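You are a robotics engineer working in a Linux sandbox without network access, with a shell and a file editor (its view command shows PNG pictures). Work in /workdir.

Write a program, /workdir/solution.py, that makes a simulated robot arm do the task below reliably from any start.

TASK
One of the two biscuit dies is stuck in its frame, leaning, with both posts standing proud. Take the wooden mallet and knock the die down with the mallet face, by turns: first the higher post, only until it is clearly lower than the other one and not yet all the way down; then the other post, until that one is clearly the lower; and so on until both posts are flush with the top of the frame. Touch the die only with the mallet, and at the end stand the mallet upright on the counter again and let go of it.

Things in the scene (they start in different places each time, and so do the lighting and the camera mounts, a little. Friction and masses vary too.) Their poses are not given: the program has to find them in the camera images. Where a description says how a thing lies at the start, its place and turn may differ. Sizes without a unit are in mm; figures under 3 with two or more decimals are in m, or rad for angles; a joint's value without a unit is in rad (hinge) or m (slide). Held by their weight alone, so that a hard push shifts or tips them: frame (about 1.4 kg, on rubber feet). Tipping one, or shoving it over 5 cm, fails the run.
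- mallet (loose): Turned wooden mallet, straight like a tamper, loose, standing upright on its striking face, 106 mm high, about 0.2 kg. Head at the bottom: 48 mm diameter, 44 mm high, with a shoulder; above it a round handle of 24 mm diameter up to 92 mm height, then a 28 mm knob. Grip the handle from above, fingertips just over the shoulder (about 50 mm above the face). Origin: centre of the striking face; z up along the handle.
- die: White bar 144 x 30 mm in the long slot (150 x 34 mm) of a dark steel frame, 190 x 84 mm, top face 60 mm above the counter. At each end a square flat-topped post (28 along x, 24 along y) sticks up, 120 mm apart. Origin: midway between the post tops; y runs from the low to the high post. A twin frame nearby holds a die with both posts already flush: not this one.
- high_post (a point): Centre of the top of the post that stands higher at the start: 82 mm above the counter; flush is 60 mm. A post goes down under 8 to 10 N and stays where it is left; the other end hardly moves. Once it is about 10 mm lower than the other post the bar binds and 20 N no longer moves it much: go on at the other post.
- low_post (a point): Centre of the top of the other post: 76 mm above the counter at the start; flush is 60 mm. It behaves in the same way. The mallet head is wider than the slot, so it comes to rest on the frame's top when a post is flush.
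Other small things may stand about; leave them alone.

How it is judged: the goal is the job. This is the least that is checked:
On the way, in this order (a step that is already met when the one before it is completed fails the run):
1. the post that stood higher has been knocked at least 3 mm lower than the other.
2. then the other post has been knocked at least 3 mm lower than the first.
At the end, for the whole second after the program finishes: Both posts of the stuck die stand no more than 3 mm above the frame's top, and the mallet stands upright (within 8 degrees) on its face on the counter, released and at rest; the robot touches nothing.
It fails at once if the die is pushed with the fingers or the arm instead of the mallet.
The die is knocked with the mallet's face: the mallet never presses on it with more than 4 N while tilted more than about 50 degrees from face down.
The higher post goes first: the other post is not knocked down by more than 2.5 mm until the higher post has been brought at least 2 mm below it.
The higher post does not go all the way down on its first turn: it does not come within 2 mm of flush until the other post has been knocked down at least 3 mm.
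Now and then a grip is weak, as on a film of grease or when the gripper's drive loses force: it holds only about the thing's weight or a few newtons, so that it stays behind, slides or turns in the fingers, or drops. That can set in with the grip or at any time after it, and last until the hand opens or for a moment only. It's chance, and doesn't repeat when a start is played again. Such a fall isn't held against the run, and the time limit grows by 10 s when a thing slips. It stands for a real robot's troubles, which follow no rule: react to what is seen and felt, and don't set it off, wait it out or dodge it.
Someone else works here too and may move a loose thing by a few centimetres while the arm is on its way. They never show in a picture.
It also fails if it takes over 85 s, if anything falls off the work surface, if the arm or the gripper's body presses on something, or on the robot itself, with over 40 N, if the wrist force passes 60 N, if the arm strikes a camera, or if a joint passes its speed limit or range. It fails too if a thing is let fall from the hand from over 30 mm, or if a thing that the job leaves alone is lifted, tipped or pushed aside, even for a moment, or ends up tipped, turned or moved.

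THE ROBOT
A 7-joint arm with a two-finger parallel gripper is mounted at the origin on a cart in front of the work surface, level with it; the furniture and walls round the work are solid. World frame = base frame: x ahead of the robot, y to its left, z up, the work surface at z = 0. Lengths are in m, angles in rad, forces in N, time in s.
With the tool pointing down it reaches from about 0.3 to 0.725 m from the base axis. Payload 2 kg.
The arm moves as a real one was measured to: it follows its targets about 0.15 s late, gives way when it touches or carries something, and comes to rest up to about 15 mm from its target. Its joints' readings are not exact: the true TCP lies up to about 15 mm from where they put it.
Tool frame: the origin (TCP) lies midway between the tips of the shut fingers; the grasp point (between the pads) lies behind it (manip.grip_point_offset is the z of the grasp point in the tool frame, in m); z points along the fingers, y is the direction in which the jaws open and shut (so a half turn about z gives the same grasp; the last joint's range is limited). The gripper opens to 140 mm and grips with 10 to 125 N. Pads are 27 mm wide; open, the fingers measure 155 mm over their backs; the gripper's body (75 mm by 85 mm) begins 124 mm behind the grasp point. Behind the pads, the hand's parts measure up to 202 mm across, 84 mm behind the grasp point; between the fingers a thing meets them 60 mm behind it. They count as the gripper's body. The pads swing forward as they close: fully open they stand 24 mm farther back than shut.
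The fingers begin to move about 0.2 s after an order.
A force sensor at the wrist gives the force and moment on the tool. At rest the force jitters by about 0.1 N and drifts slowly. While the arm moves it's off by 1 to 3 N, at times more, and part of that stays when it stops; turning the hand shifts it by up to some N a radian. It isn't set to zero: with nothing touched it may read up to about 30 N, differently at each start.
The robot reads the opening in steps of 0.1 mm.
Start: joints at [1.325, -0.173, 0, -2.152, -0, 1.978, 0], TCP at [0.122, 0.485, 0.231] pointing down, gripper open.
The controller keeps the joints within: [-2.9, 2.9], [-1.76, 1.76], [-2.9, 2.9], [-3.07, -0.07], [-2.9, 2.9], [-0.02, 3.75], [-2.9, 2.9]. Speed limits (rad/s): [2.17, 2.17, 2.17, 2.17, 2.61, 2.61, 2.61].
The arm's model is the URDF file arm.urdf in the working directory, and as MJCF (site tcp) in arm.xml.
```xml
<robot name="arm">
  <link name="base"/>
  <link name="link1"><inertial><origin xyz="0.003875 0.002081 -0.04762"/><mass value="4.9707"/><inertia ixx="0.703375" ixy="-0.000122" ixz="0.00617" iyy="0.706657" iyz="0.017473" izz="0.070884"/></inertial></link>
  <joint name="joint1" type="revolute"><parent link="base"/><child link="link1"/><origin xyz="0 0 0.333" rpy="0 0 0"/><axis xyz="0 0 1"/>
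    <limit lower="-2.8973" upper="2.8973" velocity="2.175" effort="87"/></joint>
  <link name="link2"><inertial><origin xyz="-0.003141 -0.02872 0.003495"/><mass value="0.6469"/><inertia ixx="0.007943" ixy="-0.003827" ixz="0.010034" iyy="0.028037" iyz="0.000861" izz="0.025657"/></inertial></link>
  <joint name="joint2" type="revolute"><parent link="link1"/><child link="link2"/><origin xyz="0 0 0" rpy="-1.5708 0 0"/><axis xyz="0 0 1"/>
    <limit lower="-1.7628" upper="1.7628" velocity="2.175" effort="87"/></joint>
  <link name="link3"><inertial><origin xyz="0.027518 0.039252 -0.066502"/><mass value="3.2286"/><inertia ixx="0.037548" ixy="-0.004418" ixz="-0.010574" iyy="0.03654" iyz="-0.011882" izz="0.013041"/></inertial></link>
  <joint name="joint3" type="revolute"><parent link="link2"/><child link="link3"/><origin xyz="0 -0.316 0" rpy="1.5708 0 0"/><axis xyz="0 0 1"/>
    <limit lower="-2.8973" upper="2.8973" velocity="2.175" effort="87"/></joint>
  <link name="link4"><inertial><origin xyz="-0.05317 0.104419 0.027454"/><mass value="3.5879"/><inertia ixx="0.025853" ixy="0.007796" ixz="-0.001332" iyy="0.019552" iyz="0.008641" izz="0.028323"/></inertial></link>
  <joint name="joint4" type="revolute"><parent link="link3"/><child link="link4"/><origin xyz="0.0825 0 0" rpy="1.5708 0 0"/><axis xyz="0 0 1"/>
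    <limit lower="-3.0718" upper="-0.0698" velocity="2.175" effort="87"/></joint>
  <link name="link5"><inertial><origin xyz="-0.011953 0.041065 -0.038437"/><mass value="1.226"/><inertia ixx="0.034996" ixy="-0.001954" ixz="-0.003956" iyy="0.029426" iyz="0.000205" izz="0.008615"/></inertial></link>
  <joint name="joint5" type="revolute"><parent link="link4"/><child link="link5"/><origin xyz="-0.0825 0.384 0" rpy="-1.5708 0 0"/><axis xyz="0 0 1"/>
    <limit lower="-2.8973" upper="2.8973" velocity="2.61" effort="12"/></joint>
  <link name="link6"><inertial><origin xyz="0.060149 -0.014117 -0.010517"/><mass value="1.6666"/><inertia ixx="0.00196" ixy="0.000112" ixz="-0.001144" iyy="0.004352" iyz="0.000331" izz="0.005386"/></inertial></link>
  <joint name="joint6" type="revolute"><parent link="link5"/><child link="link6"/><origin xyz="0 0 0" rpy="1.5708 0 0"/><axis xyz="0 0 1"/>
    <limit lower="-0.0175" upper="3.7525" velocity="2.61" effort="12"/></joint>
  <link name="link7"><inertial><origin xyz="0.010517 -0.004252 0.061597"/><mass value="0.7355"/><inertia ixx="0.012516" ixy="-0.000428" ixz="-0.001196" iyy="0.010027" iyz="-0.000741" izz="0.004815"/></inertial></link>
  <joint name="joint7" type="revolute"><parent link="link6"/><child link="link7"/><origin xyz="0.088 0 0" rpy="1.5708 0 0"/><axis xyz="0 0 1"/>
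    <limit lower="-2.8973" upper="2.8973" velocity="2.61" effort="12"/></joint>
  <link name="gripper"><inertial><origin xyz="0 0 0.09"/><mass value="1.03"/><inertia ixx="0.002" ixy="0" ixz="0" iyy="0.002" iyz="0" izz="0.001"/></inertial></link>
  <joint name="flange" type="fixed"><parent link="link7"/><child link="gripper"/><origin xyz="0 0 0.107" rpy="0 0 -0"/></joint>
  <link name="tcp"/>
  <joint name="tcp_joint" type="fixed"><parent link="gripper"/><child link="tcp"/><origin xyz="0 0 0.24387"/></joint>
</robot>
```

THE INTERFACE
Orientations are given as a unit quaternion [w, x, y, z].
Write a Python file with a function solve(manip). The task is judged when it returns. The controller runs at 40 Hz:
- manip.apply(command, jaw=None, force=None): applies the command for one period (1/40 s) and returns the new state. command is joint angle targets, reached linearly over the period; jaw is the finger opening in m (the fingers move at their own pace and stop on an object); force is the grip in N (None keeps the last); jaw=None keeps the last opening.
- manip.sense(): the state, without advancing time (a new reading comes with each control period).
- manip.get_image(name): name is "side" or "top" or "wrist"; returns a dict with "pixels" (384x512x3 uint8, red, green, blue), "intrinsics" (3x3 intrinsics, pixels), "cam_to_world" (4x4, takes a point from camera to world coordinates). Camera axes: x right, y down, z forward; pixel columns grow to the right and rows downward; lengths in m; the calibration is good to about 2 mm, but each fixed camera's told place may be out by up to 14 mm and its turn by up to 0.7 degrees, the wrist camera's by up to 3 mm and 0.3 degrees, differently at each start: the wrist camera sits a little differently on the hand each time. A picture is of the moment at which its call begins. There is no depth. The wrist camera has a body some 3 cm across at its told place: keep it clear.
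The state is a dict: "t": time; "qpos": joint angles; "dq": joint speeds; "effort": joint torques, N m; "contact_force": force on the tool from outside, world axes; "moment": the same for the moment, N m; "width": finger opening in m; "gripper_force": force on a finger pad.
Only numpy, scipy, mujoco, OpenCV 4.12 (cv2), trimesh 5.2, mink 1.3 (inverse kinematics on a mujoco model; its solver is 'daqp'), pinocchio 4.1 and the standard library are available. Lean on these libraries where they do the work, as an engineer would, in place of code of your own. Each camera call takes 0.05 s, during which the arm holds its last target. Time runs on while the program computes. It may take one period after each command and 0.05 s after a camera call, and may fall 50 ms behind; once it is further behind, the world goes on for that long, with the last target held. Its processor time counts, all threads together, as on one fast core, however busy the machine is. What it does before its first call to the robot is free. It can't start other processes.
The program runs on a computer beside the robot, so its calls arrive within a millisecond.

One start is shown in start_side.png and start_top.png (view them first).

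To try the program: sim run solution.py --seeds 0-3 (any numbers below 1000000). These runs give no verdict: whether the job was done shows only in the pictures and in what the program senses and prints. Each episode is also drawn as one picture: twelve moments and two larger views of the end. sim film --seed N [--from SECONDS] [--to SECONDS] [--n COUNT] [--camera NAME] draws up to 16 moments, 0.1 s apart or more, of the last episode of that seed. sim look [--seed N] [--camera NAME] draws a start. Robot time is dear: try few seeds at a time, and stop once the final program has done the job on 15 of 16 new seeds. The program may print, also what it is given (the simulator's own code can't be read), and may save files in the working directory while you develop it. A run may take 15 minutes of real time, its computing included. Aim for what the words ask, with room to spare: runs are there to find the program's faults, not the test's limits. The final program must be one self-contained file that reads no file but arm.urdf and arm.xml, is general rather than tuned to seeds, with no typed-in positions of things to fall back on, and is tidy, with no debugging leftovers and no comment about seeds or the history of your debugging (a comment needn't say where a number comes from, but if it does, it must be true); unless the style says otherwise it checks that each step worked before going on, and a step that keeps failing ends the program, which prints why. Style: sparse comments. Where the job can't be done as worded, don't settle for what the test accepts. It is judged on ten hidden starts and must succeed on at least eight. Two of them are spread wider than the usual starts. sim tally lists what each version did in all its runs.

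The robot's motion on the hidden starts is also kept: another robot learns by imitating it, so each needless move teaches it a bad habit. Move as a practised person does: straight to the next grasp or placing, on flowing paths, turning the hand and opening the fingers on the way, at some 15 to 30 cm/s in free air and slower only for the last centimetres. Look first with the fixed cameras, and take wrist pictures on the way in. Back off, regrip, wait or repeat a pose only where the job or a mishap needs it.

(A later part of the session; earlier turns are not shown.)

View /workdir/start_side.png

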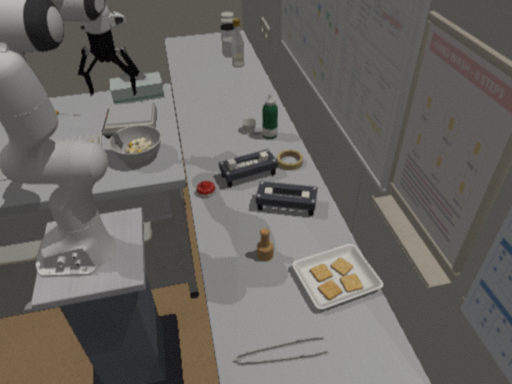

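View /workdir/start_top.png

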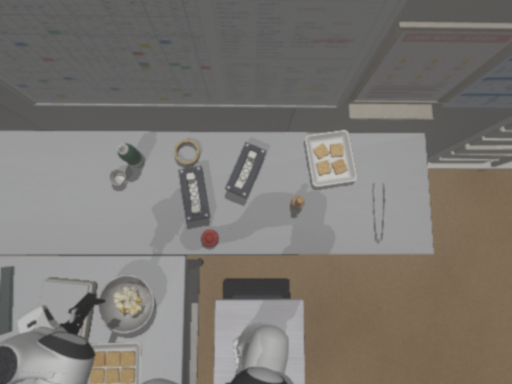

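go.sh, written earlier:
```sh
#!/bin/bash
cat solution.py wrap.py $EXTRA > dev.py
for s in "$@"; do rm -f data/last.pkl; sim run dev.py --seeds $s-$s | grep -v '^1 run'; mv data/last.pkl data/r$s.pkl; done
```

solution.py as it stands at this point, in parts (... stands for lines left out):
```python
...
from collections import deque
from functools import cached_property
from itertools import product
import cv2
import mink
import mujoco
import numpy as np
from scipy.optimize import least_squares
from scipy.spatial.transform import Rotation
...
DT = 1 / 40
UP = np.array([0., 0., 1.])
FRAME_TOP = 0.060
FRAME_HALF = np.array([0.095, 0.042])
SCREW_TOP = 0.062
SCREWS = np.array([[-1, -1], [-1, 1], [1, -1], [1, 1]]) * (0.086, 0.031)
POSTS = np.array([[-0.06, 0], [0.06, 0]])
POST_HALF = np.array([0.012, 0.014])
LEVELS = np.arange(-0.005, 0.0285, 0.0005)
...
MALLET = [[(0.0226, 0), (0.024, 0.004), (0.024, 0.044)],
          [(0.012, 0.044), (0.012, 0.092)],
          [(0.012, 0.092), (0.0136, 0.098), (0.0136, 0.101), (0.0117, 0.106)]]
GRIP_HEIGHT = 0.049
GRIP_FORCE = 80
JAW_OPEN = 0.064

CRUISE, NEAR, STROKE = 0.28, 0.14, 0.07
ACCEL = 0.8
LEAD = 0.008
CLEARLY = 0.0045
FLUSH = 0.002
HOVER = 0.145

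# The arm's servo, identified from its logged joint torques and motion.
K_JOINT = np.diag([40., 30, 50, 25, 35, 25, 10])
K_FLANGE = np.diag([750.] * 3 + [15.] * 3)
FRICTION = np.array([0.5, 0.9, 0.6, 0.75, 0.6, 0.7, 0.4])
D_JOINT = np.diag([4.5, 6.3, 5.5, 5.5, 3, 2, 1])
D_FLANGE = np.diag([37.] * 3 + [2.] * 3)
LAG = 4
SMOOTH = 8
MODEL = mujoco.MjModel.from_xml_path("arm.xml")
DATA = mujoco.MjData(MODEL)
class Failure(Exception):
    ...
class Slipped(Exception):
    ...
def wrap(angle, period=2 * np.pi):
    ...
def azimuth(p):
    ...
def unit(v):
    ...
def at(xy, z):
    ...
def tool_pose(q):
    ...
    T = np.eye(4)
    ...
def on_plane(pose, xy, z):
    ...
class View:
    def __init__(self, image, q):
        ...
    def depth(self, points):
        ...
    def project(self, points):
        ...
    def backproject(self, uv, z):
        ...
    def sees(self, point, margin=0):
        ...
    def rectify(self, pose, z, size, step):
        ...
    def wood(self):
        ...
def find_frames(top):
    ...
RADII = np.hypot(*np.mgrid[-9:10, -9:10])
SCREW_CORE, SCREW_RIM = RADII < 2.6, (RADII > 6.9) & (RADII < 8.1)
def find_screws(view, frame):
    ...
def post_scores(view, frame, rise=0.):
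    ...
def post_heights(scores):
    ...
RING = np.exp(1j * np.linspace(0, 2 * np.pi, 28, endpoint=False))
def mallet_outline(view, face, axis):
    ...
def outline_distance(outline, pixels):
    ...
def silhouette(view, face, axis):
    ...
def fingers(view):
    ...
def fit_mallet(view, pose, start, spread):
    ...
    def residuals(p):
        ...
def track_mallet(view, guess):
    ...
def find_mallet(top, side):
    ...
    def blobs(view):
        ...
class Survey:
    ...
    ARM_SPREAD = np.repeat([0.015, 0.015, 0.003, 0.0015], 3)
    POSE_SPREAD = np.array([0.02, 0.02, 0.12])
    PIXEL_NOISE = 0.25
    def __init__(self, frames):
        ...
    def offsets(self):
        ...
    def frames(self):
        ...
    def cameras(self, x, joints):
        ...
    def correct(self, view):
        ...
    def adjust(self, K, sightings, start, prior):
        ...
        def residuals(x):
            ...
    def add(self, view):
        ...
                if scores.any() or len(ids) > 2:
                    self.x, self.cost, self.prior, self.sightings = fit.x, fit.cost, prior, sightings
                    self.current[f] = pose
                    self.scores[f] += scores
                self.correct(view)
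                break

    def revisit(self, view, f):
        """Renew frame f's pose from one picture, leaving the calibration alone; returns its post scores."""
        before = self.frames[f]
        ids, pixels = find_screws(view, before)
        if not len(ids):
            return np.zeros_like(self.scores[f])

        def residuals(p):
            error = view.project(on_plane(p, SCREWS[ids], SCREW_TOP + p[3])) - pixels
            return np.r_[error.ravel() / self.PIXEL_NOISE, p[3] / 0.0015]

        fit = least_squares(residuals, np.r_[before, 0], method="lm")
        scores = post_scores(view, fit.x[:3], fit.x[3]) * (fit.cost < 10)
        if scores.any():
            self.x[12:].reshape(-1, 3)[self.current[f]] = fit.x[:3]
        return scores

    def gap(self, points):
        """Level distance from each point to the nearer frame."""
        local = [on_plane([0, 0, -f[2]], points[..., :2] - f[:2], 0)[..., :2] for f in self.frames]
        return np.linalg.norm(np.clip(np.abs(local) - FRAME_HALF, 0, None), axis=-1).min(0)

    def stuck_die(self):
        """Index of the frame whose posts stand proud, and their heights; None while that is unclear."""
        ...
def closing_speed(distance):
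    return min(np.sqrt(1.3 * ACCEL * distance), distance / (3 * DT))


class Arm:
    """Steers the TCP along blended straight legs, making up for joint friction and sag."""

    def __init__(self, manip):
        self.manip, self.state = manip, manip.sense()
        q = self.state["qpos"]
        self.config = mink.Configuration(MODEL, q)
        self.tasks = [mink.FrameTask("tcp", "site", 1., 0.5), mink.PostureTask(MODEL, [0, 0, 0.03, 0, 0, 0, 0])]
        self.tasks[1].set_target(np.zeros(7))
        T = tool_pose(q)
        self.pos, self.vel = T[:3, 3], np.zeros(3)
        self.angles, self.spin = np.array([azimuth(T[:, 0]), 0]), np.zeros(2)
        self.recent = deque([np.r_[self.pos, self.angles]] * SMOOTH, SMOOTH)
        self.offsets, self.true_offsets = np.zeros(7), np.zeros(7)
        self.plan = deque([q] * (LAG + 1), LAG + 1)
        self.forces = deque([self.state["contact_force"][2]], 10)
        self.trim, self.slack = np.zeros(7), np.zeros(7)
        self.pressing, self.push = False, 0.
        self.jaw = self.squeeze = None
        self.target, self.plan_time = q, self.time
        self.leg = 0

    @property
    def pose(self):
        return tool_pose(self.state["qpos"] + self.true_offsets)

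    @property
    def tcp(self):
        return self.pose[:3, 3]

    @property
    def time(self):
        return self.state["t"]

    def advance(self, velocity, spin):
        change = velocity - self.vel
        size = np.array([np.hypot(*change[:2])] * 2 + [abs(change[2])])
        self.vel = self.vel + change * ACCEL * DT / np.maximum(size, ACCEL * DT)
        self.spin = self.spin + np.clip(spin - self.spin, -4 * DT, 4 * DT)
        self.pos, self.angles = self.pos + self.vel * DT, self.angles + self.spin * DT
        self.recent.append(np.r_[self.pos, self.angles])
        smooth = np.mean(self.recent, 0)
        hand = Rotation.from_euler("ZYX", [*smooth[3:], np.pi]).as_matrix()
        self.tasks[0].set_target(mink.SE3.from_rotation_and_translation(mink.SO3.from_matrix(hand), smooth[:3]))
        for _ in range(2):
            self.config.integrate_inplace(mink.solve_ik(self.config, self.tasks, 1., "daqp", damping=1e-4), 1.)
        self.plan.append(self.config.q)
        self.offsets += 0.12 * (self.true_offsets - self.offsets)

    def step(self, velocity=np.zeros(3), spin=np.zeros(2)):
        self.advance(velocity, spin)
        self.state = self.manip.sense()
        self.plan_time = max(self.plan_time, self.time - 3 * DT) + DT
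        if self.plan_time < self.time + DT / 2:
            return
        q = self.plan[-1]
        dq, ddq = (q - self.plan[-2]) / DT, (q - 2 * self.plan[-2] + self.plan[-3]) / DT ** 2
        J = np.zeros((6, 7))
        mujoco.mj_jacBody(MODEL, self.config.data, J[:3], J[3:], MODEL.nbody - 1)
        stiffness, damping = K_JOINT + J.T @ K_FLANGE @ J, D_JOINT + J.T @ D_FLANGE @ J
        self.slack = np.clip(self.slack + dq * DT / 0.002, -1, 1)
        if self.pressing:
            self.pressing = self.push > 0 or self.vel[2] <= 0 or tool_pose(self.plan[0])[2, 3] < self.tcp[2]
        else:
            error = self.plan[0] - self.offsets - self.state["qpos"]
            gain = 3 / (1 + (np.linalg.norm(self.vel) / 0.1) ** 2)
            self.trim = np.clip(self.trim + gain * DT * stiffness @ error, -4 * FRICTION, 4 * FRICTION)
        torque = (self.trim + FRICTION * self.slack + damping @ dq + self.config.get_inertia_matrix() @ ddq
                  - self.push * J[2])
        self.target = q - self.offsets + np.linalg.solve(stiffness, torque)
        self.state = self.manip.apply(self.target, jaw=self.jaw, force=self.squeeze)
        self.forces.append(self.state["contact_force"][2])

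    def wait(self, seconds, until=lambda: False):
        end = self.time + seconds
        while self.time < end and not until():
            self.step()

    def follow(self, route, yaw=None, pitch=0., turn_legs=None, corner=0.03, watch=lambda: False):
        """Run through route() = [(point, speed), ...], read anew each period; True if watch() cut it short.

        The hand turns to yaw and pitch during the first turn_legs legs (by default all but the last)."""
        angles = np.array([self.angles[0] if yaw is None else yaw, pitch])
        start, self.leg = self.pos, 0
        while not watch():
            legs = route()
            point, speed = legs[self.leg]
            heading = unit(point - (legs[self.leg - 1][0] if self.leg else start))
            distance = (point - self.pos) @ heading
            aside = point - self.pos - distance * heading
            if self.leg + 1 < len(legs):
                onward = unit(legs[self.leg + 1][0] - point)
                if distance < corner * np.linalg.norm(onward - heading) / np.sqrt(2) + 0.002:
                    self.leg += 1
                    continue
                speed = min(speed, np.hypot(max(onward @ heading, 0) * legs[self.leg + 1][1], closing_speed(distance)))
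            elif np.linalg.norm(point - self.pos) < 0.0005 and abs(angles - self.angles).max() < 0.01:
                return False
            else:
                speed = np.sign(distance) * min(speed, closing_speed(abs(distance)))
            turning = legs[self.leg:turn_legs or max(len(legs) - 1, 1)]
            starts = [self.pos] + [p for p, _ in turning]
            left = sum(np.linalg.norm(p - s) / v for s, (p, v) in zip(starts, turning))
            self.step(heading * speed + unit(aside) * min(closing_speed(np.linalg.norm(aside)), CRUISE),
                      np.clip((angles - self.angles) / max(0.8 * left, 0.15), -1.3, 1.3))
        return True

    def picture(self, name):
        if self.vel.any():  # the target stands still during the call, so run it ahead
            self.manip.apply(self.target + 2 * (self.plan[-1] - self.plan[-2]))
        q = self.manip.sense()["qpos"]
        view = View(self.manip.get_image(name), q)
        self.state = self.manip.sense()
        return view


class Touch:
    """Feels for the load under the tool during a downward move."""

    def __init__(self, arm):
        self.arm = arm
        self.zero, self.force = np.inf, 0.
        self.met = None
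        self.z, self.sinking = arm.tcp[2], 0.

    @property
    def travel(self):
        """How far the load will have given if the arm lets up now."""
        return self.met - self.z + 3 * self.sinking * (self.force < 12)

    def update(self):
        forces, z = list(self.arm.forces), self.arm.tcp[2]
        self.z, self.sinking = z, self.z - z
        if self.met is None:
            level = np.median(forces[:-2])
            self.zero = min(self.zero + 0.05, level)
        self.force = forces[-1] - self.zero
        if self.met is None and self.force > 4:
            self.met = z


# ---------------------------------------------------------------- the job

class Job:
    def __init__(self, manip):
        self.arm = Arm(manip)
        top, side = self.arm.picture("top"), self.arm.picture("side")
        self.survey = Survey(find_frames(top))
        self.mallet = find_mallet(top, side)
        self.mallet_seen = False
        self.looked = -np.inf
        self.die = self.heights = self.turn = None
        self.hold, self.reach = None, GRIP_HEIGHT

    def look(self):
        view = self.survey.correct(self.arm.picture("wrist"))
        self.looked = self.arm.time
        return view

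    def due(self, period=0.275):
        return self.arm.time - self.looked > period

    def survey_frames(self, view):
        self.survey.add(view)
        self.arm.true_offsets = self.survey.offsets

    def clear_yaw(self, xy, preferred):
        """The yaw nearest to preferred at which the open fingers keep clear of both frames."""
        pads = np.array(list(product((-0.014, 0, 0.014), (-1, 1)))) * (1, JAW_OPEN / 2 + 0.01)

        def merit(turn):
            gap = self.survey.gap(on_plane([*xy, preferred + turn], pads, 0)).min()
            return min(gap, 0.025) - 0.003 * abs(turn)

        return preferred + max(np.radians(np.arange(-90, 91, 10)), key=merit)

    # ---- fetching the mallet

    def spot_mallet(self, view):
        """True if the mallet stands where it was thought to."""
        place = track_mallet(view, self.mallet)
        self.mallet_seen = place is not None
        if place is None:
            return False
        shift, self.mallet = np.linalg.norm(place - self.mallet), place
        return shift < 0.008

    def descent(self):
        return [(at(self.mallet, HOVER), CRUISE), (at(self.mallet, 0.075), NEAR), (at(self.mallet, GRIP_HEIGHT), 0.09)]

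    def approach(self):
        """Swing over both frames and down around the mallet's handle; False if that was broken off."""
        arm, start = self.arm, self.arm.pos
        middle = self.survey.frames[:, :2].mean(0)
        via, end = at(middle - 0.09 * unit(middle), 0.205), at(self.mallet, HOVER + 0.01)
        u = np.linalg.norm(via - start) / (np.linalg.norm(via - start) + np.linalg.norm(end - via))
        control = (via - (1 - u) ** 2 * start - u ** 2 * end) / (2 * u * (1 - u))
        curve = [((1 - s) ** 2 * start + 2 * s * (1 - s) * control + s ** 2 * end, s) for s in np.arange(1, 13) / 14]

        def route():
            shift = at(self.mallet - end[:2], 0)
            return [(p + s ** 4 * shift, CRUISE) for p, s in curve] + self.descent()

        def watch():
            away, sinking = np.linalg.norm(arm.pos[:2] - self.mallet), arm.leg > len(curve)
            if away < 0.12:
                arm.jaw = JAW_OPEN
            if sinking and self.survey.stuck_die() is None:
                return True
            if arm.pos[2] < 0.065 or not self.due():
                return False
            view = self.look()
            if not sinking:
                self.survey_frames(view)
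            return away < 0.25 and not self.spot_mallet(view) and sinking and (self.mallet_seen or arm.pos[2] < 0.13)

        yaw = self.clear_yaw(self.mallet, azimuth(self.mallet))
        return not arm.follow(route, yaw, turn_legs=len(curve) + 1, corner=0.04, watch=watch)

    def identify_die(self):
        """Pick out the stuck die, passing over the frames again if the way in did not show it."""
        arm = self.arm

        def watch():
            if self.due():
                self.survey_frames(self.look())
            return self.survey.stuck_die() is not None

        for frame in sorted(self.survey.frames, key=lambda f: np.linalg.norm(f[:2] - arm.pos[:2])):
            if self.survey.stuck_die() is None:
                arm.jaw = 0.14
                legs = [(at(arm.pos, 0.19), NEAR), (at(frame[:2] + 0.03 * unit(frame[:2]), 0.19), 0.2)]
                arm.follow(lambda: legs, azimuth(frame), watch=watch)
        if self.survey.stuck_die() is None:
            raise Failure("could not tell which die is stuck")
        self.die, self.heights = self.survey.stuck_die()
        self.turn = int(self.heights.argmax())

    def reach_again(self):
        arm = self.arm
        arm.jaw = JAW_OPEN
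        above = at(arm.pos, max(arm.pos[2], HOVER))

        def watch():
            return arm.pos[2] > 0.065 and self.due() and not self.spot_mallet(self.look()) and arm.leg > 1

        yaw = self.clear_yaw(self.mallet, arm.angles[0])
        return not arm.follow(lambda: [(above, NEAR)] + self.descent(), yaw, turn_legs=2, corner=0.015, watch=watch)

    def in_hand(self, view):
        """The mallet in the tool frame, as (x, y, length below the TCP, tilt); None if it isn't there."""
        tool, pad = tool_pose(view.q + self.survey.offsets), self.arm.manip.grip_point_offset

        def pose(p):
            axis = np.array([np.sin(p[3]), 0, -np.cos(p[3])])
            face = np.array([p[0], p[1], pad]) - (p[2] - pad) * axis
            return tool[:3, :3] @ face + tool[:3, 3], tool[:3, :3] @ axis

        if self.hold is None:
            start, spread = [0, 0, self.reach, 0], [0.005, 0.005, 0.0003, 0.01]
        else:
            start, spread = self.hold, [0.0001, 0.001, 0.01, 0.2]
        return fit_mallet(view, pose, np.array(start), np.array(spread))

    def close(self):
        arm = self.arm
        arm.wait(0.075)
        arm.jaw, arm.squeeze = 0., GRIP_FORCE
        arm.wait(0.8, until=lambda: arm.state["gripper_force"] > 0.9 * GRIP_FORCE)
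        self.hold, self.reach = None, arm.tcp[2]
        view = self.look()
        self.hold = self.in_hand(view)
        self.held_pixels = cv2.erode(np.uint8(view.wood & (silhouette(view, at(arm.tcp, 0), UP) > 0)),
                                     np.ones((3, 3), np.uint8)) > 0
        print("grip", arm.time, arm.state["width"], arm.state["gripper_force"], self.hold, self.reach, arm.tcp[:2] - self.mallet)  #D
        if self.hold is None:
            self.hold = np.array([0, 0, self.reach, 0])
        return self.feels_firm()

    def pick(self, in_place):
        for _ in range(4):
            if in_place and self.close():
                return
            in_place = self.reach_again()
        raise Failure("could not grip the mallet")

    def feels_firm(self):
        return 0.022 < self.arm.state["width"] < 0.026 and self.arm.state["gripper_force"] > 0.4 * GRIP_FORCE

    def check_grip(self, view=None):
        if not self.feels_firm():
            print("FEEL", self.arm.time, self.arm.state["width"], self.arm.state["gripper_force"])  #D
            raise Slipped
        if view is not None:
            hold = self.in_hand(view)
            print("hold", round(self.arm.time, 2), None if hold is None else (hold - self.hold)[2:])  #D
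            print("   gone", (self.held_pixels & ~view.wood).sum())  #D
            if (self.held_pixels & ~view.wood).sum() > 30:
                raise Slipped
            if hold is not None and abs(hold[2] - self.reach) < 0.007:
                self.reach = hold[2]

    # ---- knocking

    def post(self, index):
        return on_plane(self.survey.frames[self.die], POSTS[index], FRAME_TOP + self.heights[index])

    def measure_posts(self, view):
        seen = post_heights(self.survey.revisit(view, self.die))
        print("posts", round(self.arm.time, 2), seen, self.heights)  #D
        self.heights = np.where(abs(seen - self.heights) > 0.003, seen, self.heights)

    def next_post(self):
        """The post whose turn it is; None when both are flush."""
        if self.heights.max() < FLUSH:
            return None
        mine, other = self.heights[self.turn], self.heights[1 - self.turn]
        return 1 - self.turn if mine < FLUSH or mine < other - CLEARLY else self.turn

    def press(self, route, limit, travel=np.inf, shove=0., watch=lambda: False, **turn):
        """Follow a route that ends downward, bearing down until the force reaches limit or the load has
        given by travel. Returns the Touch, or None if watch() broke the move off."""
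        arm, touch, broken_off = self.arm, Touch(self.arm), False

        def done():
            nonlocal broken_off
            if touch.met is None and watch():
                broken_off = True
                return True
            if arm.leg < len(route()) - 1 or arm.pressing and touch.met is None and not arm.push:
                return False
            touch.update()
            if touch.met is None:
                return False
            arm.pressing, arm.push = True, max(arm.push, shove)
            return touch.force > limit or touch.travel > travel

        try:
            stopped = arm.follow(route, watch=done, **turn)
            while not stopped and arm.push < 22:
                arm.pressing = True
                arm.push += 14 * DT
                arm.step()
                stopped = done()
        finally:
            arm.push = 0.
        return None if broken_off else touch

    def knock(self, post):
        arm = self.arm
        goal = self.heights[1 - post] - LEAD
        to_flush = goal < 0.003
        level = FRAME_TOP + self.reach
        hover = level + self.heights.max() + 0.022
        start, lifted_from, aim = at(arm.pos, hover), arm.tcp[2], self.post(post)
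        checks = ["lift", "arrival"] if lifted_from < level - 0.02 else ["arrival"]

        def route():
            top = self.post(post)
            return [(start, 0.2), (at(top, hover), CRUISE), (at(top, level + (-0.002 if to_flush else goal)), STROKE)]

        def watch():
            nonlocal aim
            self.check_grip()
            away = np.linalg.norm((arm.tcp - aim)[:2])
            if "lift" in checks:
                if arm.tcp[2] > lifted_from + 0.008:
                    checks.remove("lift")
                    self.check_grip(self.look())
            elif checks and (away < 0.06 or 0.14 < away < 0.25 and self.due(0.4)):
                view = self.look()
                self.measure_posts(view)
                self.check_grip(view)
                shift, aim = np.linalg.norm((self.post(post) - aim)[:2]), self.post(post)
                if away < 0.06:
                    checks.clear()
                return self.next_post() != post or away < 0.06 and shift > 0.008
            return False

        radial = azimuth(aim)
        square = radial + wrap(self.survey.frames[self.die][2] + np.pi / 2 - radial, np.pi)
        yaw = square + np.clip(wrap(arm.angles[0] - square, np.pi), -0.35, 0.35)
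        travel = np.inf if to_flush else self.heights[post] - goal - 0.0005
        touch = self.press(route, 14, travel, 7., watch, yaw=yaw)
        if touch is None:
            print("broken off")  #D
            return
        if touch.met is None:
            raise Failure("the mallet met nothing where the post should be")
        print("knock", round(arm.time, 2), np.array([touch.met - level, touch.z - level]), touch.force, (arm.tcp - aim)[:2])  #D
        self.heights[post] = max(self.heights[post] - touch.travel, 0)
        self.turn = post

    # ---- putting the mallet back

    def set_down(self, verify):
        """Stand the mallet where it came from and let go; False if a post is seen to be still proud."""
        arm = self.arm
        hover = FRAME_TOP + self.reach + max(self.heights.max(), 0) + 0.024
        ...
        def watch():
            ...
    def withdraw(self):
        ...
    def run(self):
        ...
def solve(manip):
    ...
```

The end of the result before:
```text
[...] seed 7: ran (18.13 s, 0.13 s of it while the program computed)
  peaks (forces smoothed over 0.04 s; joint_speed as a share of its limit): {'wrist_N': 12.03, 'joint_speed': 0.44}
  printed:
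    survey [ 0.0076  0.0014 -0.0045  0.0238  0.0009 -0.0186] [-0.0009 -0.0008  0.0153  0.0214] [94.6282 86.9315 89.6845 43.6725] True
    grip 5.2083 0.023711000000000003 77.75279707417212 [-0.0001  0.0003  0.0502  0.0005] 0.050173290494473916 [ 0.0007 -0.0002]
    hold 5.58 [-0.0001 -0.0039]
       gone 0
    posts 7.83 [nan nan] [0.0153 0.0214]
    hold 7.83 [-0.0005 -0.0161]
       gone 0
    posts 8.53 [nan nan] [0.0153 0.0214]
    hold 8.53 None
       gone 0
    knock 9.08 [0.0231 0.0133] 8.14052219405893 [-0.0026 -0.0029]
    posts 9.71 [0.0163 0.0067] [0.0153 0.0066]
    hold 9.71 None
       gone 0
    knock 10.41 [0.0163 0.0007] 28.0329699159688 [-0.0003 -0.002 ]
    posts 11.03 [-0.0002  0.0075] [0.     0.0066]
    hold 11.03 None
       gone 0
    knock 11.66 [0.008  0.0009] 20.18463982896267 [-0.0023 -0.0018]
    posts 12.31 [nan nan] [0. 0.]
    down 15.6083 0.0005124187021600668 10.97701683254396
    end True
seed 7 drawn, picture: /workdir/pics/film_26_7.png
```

```bash
cd /workdir; cat > t9.py <<'E'
from solution import *
import pickle,sys
np.set_printoptions(precision=4,suppress=True,linewidth=200)
o=[]
for s in sys.argv[1:]:
  d=pickle.load(open(f'data/r{s}.pkl','rb'));P=d['pics'];V=[View(p,p['state']['qpos']) for p in P]
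  S=Survey(find_frames(V[0]));n=0
  for p,v in zip(P[2:],V[2:]):
    S.correct(v)
    if p['state']['width']>.03:
        if not n and tool_pose(v.q)[2,3]>.15: S.add(v)
        continue
    n+=1
    if n<3: continue
    k=S.stuck_die()[0];f=S.frames[k];im=v.rgb.copy()
    for u in v.project(on_plane(f,SCREWS,SCREW_TOP)): cv2.circle(im,tuple(np.int32(u).tolist()),3,(255,255,0),1)
    ids,px=find_screws(v,f)
    for u in px: cv2.circle(im,tuple(np.int32(u).tolist()),7,(255,0,0),1)
    print(s,p['state']['t'],ids,post_heights(S.revisit(v,k)),(S.frames[k]-f)*1000)
    if n<8:o.append(im[60:330,60:450])
o+=[o[0]*0]*(-len(o)%5)
cv2.imwrite('pics/w.png',np.vstack([np.hstack(o[i:i+5]) for i in range(0,len(o),5)])[...,::-1])
E
python t9.py 5 7 6
```

View /workdir/pics/w.png

```text
5 6.1833 [] [nan nan] [0. 0. 0.]
5 6.8833 [0 2 3] [nan nan] [0. 0. 0.]
5 8.0583 [0 2 3] [0.0156 0.0065] [ 0.6752 -3.3287  0.3651]
5 9.3583 [0 2 3] [0.     0.0078] [ 0.0448 -0.076  -0.759 ]
5 10.6083 [1 2] [nan nan] [0. 0. 0.]
7 7.7833 [] [nan nan] [0. 0. 0.]
7 8.4833 [0 2] [nan nan] [0. 0. 0.]
7 9.6583 [0 2 3] [0.0163 0.0067] [-1.13    0.4796 -0.0558]
7 10.9833 [0 2 3] [-0.0002  0.0075] [0.063  0.1206 0.0833]
7 12.2583 [] [nan nan] [0. 0. 0.]
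6 5.7667 [0 1 2 3] [0.0153 0.0218] [ 0.0632 -0.5415  0.1487]
6 6.4417 [0 1 2 3] [0.0148 0.0212] [ 0.215  -1.6564 -0.6523]
6 7.6417 [0 1 2 3] [0.0155 0.0071] [-0.0377  0.3756  1.0366]
6 8.9667 [0 1 2 3] [-0.0007  0.0079] [-0.1171 -0.3114 -0.4975]
6 10.2167 [0 1 2 3] [ 0.001  -0.0035] [ 0.0707  0.2775 -0.0227]
```

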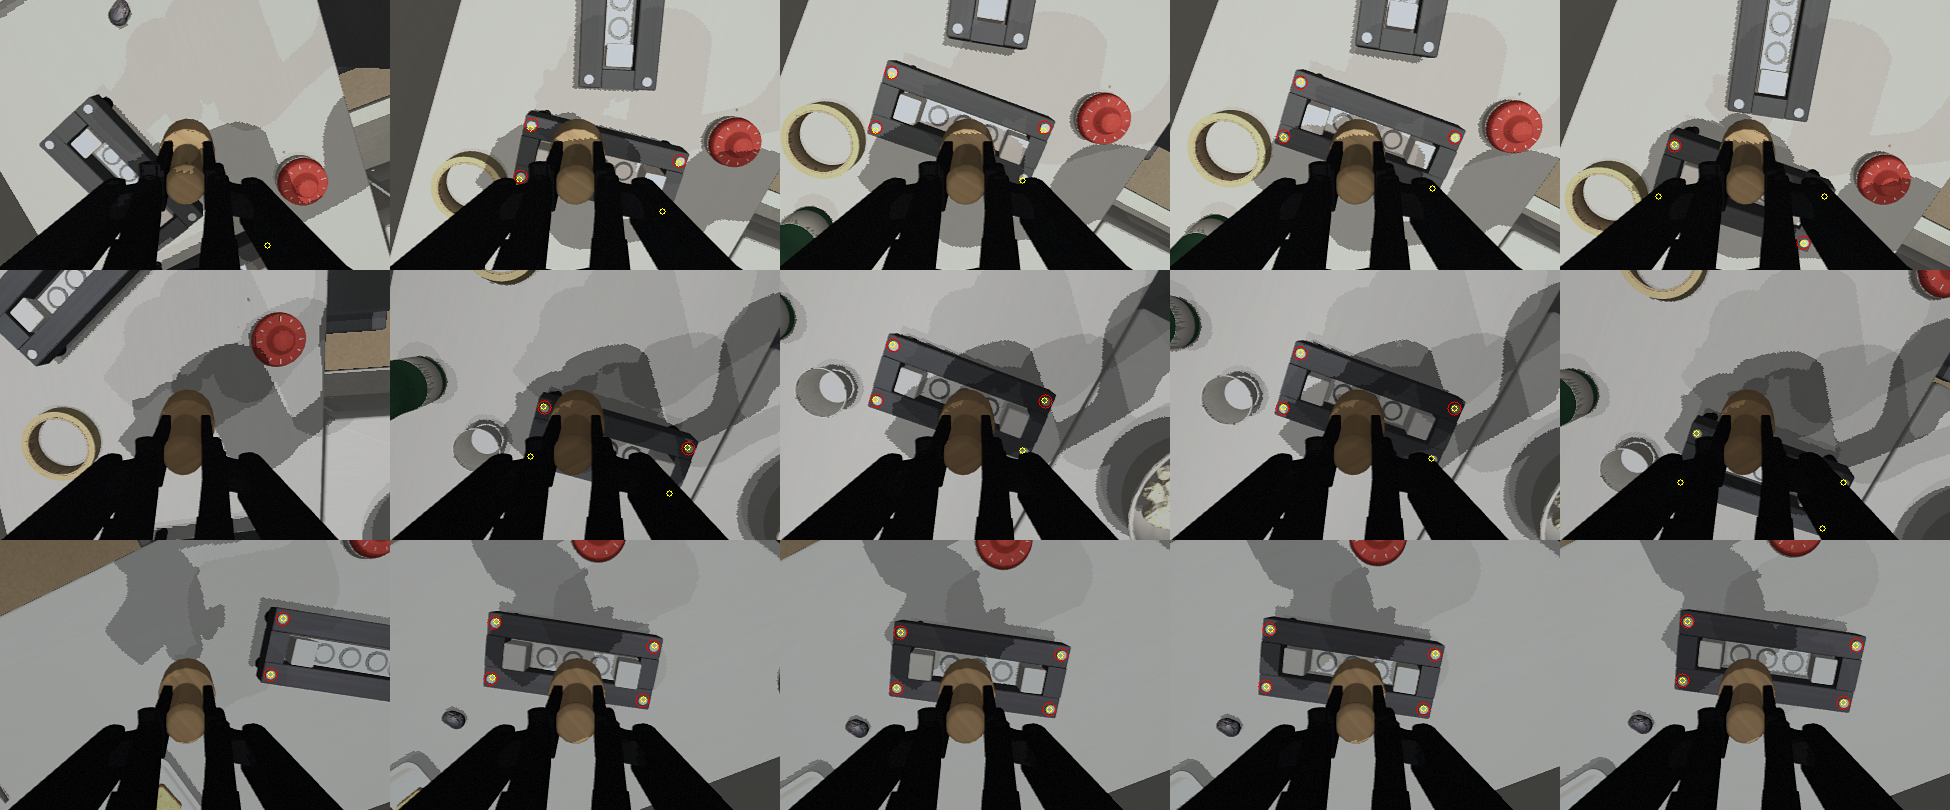

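```bash
cd /workdir; python - <<'E'
s=open('solution.py').read()
def rep(a,b):
    global s
    assert a in s,a
    s=s.replace(a,b)
def between(a,b,new):
    global s
    i=s.index(a);j=s.index(b,i);s=s[:i]+new+s[j:]
between("    def in_hand(self","    def pick(self",'''    def close(self):
        arm = self.arm
        arm.wait(0.075)
        arm.jaw, arm.squeeze = 0., GRIP_FORCE
        arm.wait(0.8, until=lambda: arm.state["gripper_force"] > 0.9 * GRIP_FORCE)
        view, self.reach = self.look(), arm.tcp[2]
        held = view.wood & (silhouette(view, at(arm.tcp, 0), UP) > 0)
        self.held_pixels = cv2.erode(np.uint8(held), np.ones((3, 3), np.uint8)) > 0
        print("grip", arm.time, arm.state["width"], arm.state["gripper_force"], self.held_pixels.sum(), self.reach, arm.tcp[:2] - self.mallet)  #D
        return self.feels_firm()

''')
between("    def check_grip(self","    # ---- knocking",'''    def check_grip(self, view=None):
        if view is not None and (self.held_pixels & ~view.wood).sum(): print("gone", self.arm.time, (self.held_pixels & ~view.wood).sum())  #D
        if not self.feels_firm() or view is not None and (self.held_pixels & ~view.wood).sum() > 30:
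            print("FEEL", self.arm.time, self.arm.state["width"], self.arm.state["gripper_force"])  #D
            raise Slipped

''')
rep("self.hold, self.reach = None, GRIP_HEIGHT","self.held_pixels, self.reach = None, GRIP_HEIGHT")
between("    def revisit(","    def gap(",'''    def revisit(self, view, f):
        """Renew frame f's pose from one picture and return its posts' heights; None if it wasn't made out."""
        before = self.frames[f]
        ids, pixels = find_screws(view, before)
        if not len(ids):
            return None

        def residuals(p):
            error = view.project(on_plane(p, SCREWS[ids], SCREW_TOP + p[3])) - pixels
            return np.r_[error.ravel() / self.PIXEL_NOISE, p[3] / 0.0015]

        fit = least_squares(residuals, np.r_[before, 0], method="lm")
        scores = post_scores(view, fit.x[:3], fit.x[3])
        if fit.cost > 20 or not (scores.any() or len(ids) > 2 or np.linalg.norm(fit.x[:2] - before[:2]) < 0.008):
            return None
        self.x[12:].reshape(-1, 3)[self.current[f]] = fit.x[:3]
        return post_heights(scores)

''')
between("    def measure_posts(","    def next_post",'''    def measure_posts(self, view):
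        """True if the frame was made out. Touch is the finer gauge, so only a clear difference counts."""
        seen = self.survey.revisit(view, self.die)
        print("posts", round(self.arm.time, 2), seen, self.heights)  #D
        if seen is not None:
            self.heights = np.where(abs(seen - self.heights) > 0.003, np.maximum(seen, 0), self.heights)
        return seen is not None

''')
between("    def knock(self","    # ---- putting",'''    def knocking_yaw(self):
        """A yaw with the jaws roughly along the die, so that the wrist camera sees both posts."""
        frame, yaw = self.survey.frames[self.die], self.arm.angles[0]
        near = azimuth(frame) + np.clip(yaw - azimuth(frame), -0.6, 0.6)
        square = near + wrap(frame[2] + np.pi / 2 - near, np.pi)
        return np.clip(yaw, square - 0.35, square + 0.35)

    def knock(self, post):
        """One stroke on a post, broken off if the picture on arrival calls for something else."""
        arm = self.arm
        goal = self.heights[1 - post] - LEAD
        level = FRAME_TOP + self.reach
        hover = level + self.heights.max() + 0.022
        start, lifted_from, aim = at(arm.pos, hover), arm.tcp[2], self.post(post)
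        lifting, confirmed = lifted_from < level - 0.02, False

        def route():
            return [(start, 0.2), (at(aim, hover), CRUISE), (at(aim, level + max(goal, -0.002)), STROKE)]

        def watch():
            nonlocal aim, lifting, confirmed
            self.check_grip()
            away = np.linalg.norm((arm.tcp - aim)[:2])
            if lifting:
                if arm.tcp[2] > lifted_from + 0.008:
                    lifting = False
                    self.check_grip(self.look())
            elif not confirmed and (away < 0.06 and self.due(0.05) or 0.14 < away < 0.25 and self.due(0.4)):
                view = self.look()
                seen = self.measure_posts(view)
                self.check_grip(view)
                shift, aim = np.linalg.norm((self.post(post) - aim)[:2]), self.post(post)
                confirmed = seen and away < 0.06
                return self.next_post() != post or confirmed and shift > 0.008 or not seen and away < 0.015
            return False

        travel = self.heights[post] - goal if goal > 0 else np.inf
        touch = self.press(route, 14, travel, 7., watch, yaw=self.knocking_yaw())
        if touch is None:
            print("broken off")  #D
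            return
        if touch.met is None:
            raise Failure("the mallet met nothing where the post should be")
        print("knock", round(arm.time, 2), np.array([touch.met - level, touch.z - level]), touch.force, (arm.tcp - aim)[:2])  #D
        self.heights[post] = max(self.heights[post] - touch.travel, 0)
        self.turn = post

''')
rep("LEAD = 0.008","LEAD = 0.010")
open('solution.py','w').write(s)
E
./go.sh 5 8 9 10 11 12
```

```text
seed 5: ran (16.57 s, 0.12 s of it while the program computed)
  peaks (forces smoothed over 0.04 s; joint_speed as a share of its limit): {'wrist_N': 12.94, 'joint_speed': 0.48}
  printed:
    survey [ 0.0105 -0.0019  0.0013  0.0224 -0.0001 -0.0258] [ 0.0154  0.0213 -0.0009 -0.0009] [93.7967 53.5343 70.038  55.8106] True
    grip 4.7167 0.023842000000000002 77.35653114505112 2577 0.050094616857736196 [ 0.0005 -0.0003]
    posts 6.19 [0.0157 0.0217] [0.0154 0.0213]
    posts 6.89 [0.0146 0.0217] [0.0154 0.0213]
    knock 7.44 [0.0228 0.0121] 8.593273572913569 [-0.0036 -0.0021]
    posts 8.07 [0.0144 0.0058] [0.0154 0.0048]
    knock 8.79 [0.0159 0.0001] 16.524453111649915 [-0.0011 -0.002 ]
    posts 9.42 [-0.0006  0.0055] [0.     0.0048]
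    knock 10.02 [0.0069 0.0004] 24.161211175340426 [-0.0022 -0.0015]
    posts 10.67 [ 0.0046 -0.0024] [0. 0.]
    posts 11.57 [ 0.0033 -0.0023] [0.0046 0.    ]
    knock 11.99 [0.0003 0.0003] 17.40407549439587 [-0.0001 -0.0029]
    posts 12.04 [   nan -0.002] [0.0046 0.    ]
    knock 12.04 [0.0005 0.0005] 17.40407549439587 [ 0.0003 -0.0028]
    knock 12.04 [0.0005 0.0005] 17.40407549439587 [ 0.0003 -0.0028]
    posts 12.17 [    nan -0.0019] [0.0046 0.    ]
    knock 12.82 [ 0.0004 -0.0001] 14.457689373005683 [ 0.0005 -0.0034]
    end False
seed 5 drawn, picture: /workdir/pics/film_27_5.png
seed 8: ran (13.53 s, 0.13 s of it while the program computed)
  peaks (forces smoothed over 0.04 s; joint_speed as a share of its limit): {'wrist_N': 13.16, 'joint_speed': 0.54}; upsets: ['frame was moved 16 mm at 3.3 s']
  printed:
    survey [ 0.0042  0.0011 -0.0082  0.0209  0.0014 -0.0226] [ 0.0154  0.0218 -0.0006 -0.0004] [40.9287 44.5242 85.7098 64.2975] True
    grip 4.4583 0.023711000000000003 77.76132920364034 2776 0.050081617165622094 [ 0.0003 -0.0002]
    posts 5.63 None [0.0154 0.0218]
    posts 5.78 [nan nan] [0.0154 0.0218]
    broken off
    posts 5.91 [0.0154    nan] [0.0154 0.0218]
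    knock 6.31 [0.0213 0.0075] 15.1080458504659 [-0.0037 -0.0027]
    posts 6.93 [0.0159 0.0066] [0.0154 0.008 ]
    knock 7.63 [0.0161 0.0004] 16.675187617664175 [-0.0029  0.0003]
    posts 8.26 [0.     0.0072] [0.    0.008]
    knock 8.93 [ 0.0073 -0.0001] 17.493296184953074 [-0.0006 -0.0013]
    posts 9.58 None [0.     0.0006]
    down 11.0083 -6.699687862635195e-05 4.0844630227977685
    end True
seed 8 drawn, picture: /workdir/pics/film_28_8.png
seed 9: ran (17.42 s, 0.12 s of it while the program computed)
  peaks (forces smoothed over 0.04 s; joint_speed as a share of its limit): {'wrist_N': 12.85, 'joint_speed': 0.45}; upsets: ['frame was moved 22 mm at 6.0 s']
  printed:
    survey [ 0.0035  0.0086 -0.0106  0.0219  0.0065 -0.0249] [0.0002 0.0002 0.0155 0.0218] [65.492  66.5519 53.906  60.149 ] True
    grip 4.4417 0.023842000000000002 77.58609158336185 2611 0.05004348946052495 [ 0.0003 -0.0005]
    gone 4.8167 4
    posts 5.62 [0.0153    nan] [0.0155 0.0218]
    gone 5.6167 14
    posts 6.29 [0.0151 0.0244] [0.0155 0.0218]
    gone 6.2917 14
    broken off
    posts 6.42 [0.015  0.0215] [0.0155 0.0218]
    knock 7.34 [0.0217 0.0074] 14.467282766460325 [-0.0003  0.0015]
    posts 7.97 [0.0161 0.0068] [0.0155 0.0075]
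    knock 8.89 [0.016  0.0004] 14.210220696842399 [-0.0028 -0.0032]
    posts 9.52 [0.0001 0.0067] [0.     0.0075]
    knock 10.24 [ 0.0067 -0.0006] 16.563256280439692 [ 0.0001 -0.0034]
    posts 10.87 [0.0028 0.0087] [0.     0.0002]
    posts 11.34 [ 0.0018 -0.0031] [0.     0.0087]
    gone 11.3417 47
    FEEL 11.3417 0.023842000000000002 77.7835768640216
    SLIPPED 11.3417
    down 13.3667 0.00015244287826335357 6.209613722358603
    grip 14.4167 0.023842000000000002 77.70660794632931 2453 0.05078252144496495 [0.0008 0.0001]
    posts 14.47 None [0. 0.]
    down 14.8917 -0.0001266890502579776 4.135050150528402
    end True
seed 9 drawn, picture: /workdir/pics/film_29_9.png
seed 10: ran (19.9 s, 0.15 s of it while the program computed)
  peaks (forces smoothed over 0.04 s; joint_speed as a share of its limit): {'wrist_N': 12.83, 'joint_speed': 0.52}
  printed:
    survey [-0.0008  0.0076 -0.0087  0.0287 -0.0014 -0.0237] [-0.0002  0.0002     nan  0.0159] [76.2314 77.1451  0.     47.6497] False
    grip 5.875 0.023842000000000002 77.82653565402143 2727 0.050219928967140476 [ 0.0005 -0.0003]
    posts 6.72 None [0.0219 0.0159]
    gone 6.725 1
    posts 7.28 [   nan 0.0161] [0.0219 0.0159]
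    gone 7.275 69
    FEEL 7.275 0.024759000000000003 40.49826377466161
    SLIPPED 7.275
    down 9.525 0.0013478751077029005 5.031348830956618
    grip 10.625 0.023711000000000003 77.6365015679039 2713 0.05119187402342115 [ 0.0022 -0.0006]
    posts 11.45 None [0.0219 0.0159]
    posts 12.03 [   nan 0.0155] [0.0219 0.0159]
    knock 12.62 [0.0237 0.0119] 7.850791747714035 [-0.003  -0.0006]
    posts 13.25 [0.0052 0.0172] [0.0047 0.0159]
    knock 13.95 [0.0166 0.0007] 24.39483357066797 [-0.0023 -0.0018]
    posts 14.57 [0.006  0.0002] [0.0047 0.    ]
    knock 15.32 [0.0091 0.0014] 14.062420753548198 [-0.0029  0.0024]
    posts 15.97 [    nan -0.0005] [0. 0.]
    down 17.375 -4.0654151040098174e-05 10.402746067144513
    end True
seed 10 drawn, picture: /workdir/pics/film_30_10.png
seed 11: ran (13.76 s, 0.13 s of it while the program computed)
  peaks (forces smoothed over 0.04 s; joint_speed as a share of its limit): {'wrist_N': 12.37, 'joint_speed': 0.32}
  printed:
    survey [ 0.0036 -0.0043 -0.0088  0.0135 -0.0016 -0.0167] [   nan    nan 0.0018 0.0007] [ 0.      0.     12.5641 40.1953] False
    grip 5.0583 0.023711000000000003 77.53134574093565 2715 0.049734308103726615 [0.0005 0.0003]
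    posts 6.16 [   nan 0.0165] [0.0222 0.016 ]
    knock 6.76 [0.0227 0.0111] 8.12311752607411 [-0.0032 -0.0014]
    posts 7.38 [0.0072 0.0165] [0.0059 0.016 ]
    knock 8.08 [0.0158 0.0006] 14.416480674670584 [-0.0006 -0.0031]
    posts 8.71 None [0.0059 0.0007]
    posts 8.83 [0.0076 0.0003] [0.0059 0.0007]
    knock 9.31 [0.0063 0.0004] 16.580907740070142 [-0.0021  0.0006]
    posts 9.96 [   nan 0.0026] [0.     0.0007]
    down 11.2333 3.455107358871223e-05 4.124009542322642
    end True
seed 11 drawn, picture: /workdir/pics/film_31_11.png
seed 12: ran (15.77 s, 0.14 s of it while the program computed)
  peaks (forces smoothed over 0.04 s; joint_speed as a share of its limit): {'wrist_N': 13.28, 'joint_speed': 0.34}
  printed:
    survey [ 0.0059  0.0018 -0.0111  0.0262  0.0071 -0.0263] [ 0.0216  0.0155 -0.0005 -0.0004] [94.1769 92.432  49.8215 54.2073] True
    grip 4.7667 0.023711000000000003 77.7463498529687 2704 0.04989460218943367 [ 0.0004 -0.0005]
    posts 6.32 None [0.0216 0.0155]
    posts 6.99 [   nan 0.0158] [0.0216 0.0155]
    knock 7.59 [0.0227 0.01  ] 8.442567464552264 [-0.0018 -0.0027]
    posts 8.22 [0.0053 0.0156] [0.0045 0.0155]
    knock 8.92 [ 0.0165 -0.0002] 20.44775140241281 [-0.0001 -0.0025]
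    posts 9.54 [0.0063 0.0001] [0.0045 0.    ]
    knock 10.37 [ 0.0072 -0.0001] 14.0097197642444 [-0.0025 -0.0002]
    posts 11.02 [   nan 0.0005] [0. 0.]
    down 13.2417 4.218588955384739e-06 6.516563858528093
    end True
seed 12 drawn, picture: /workdir/pics/film_32_12.png
```

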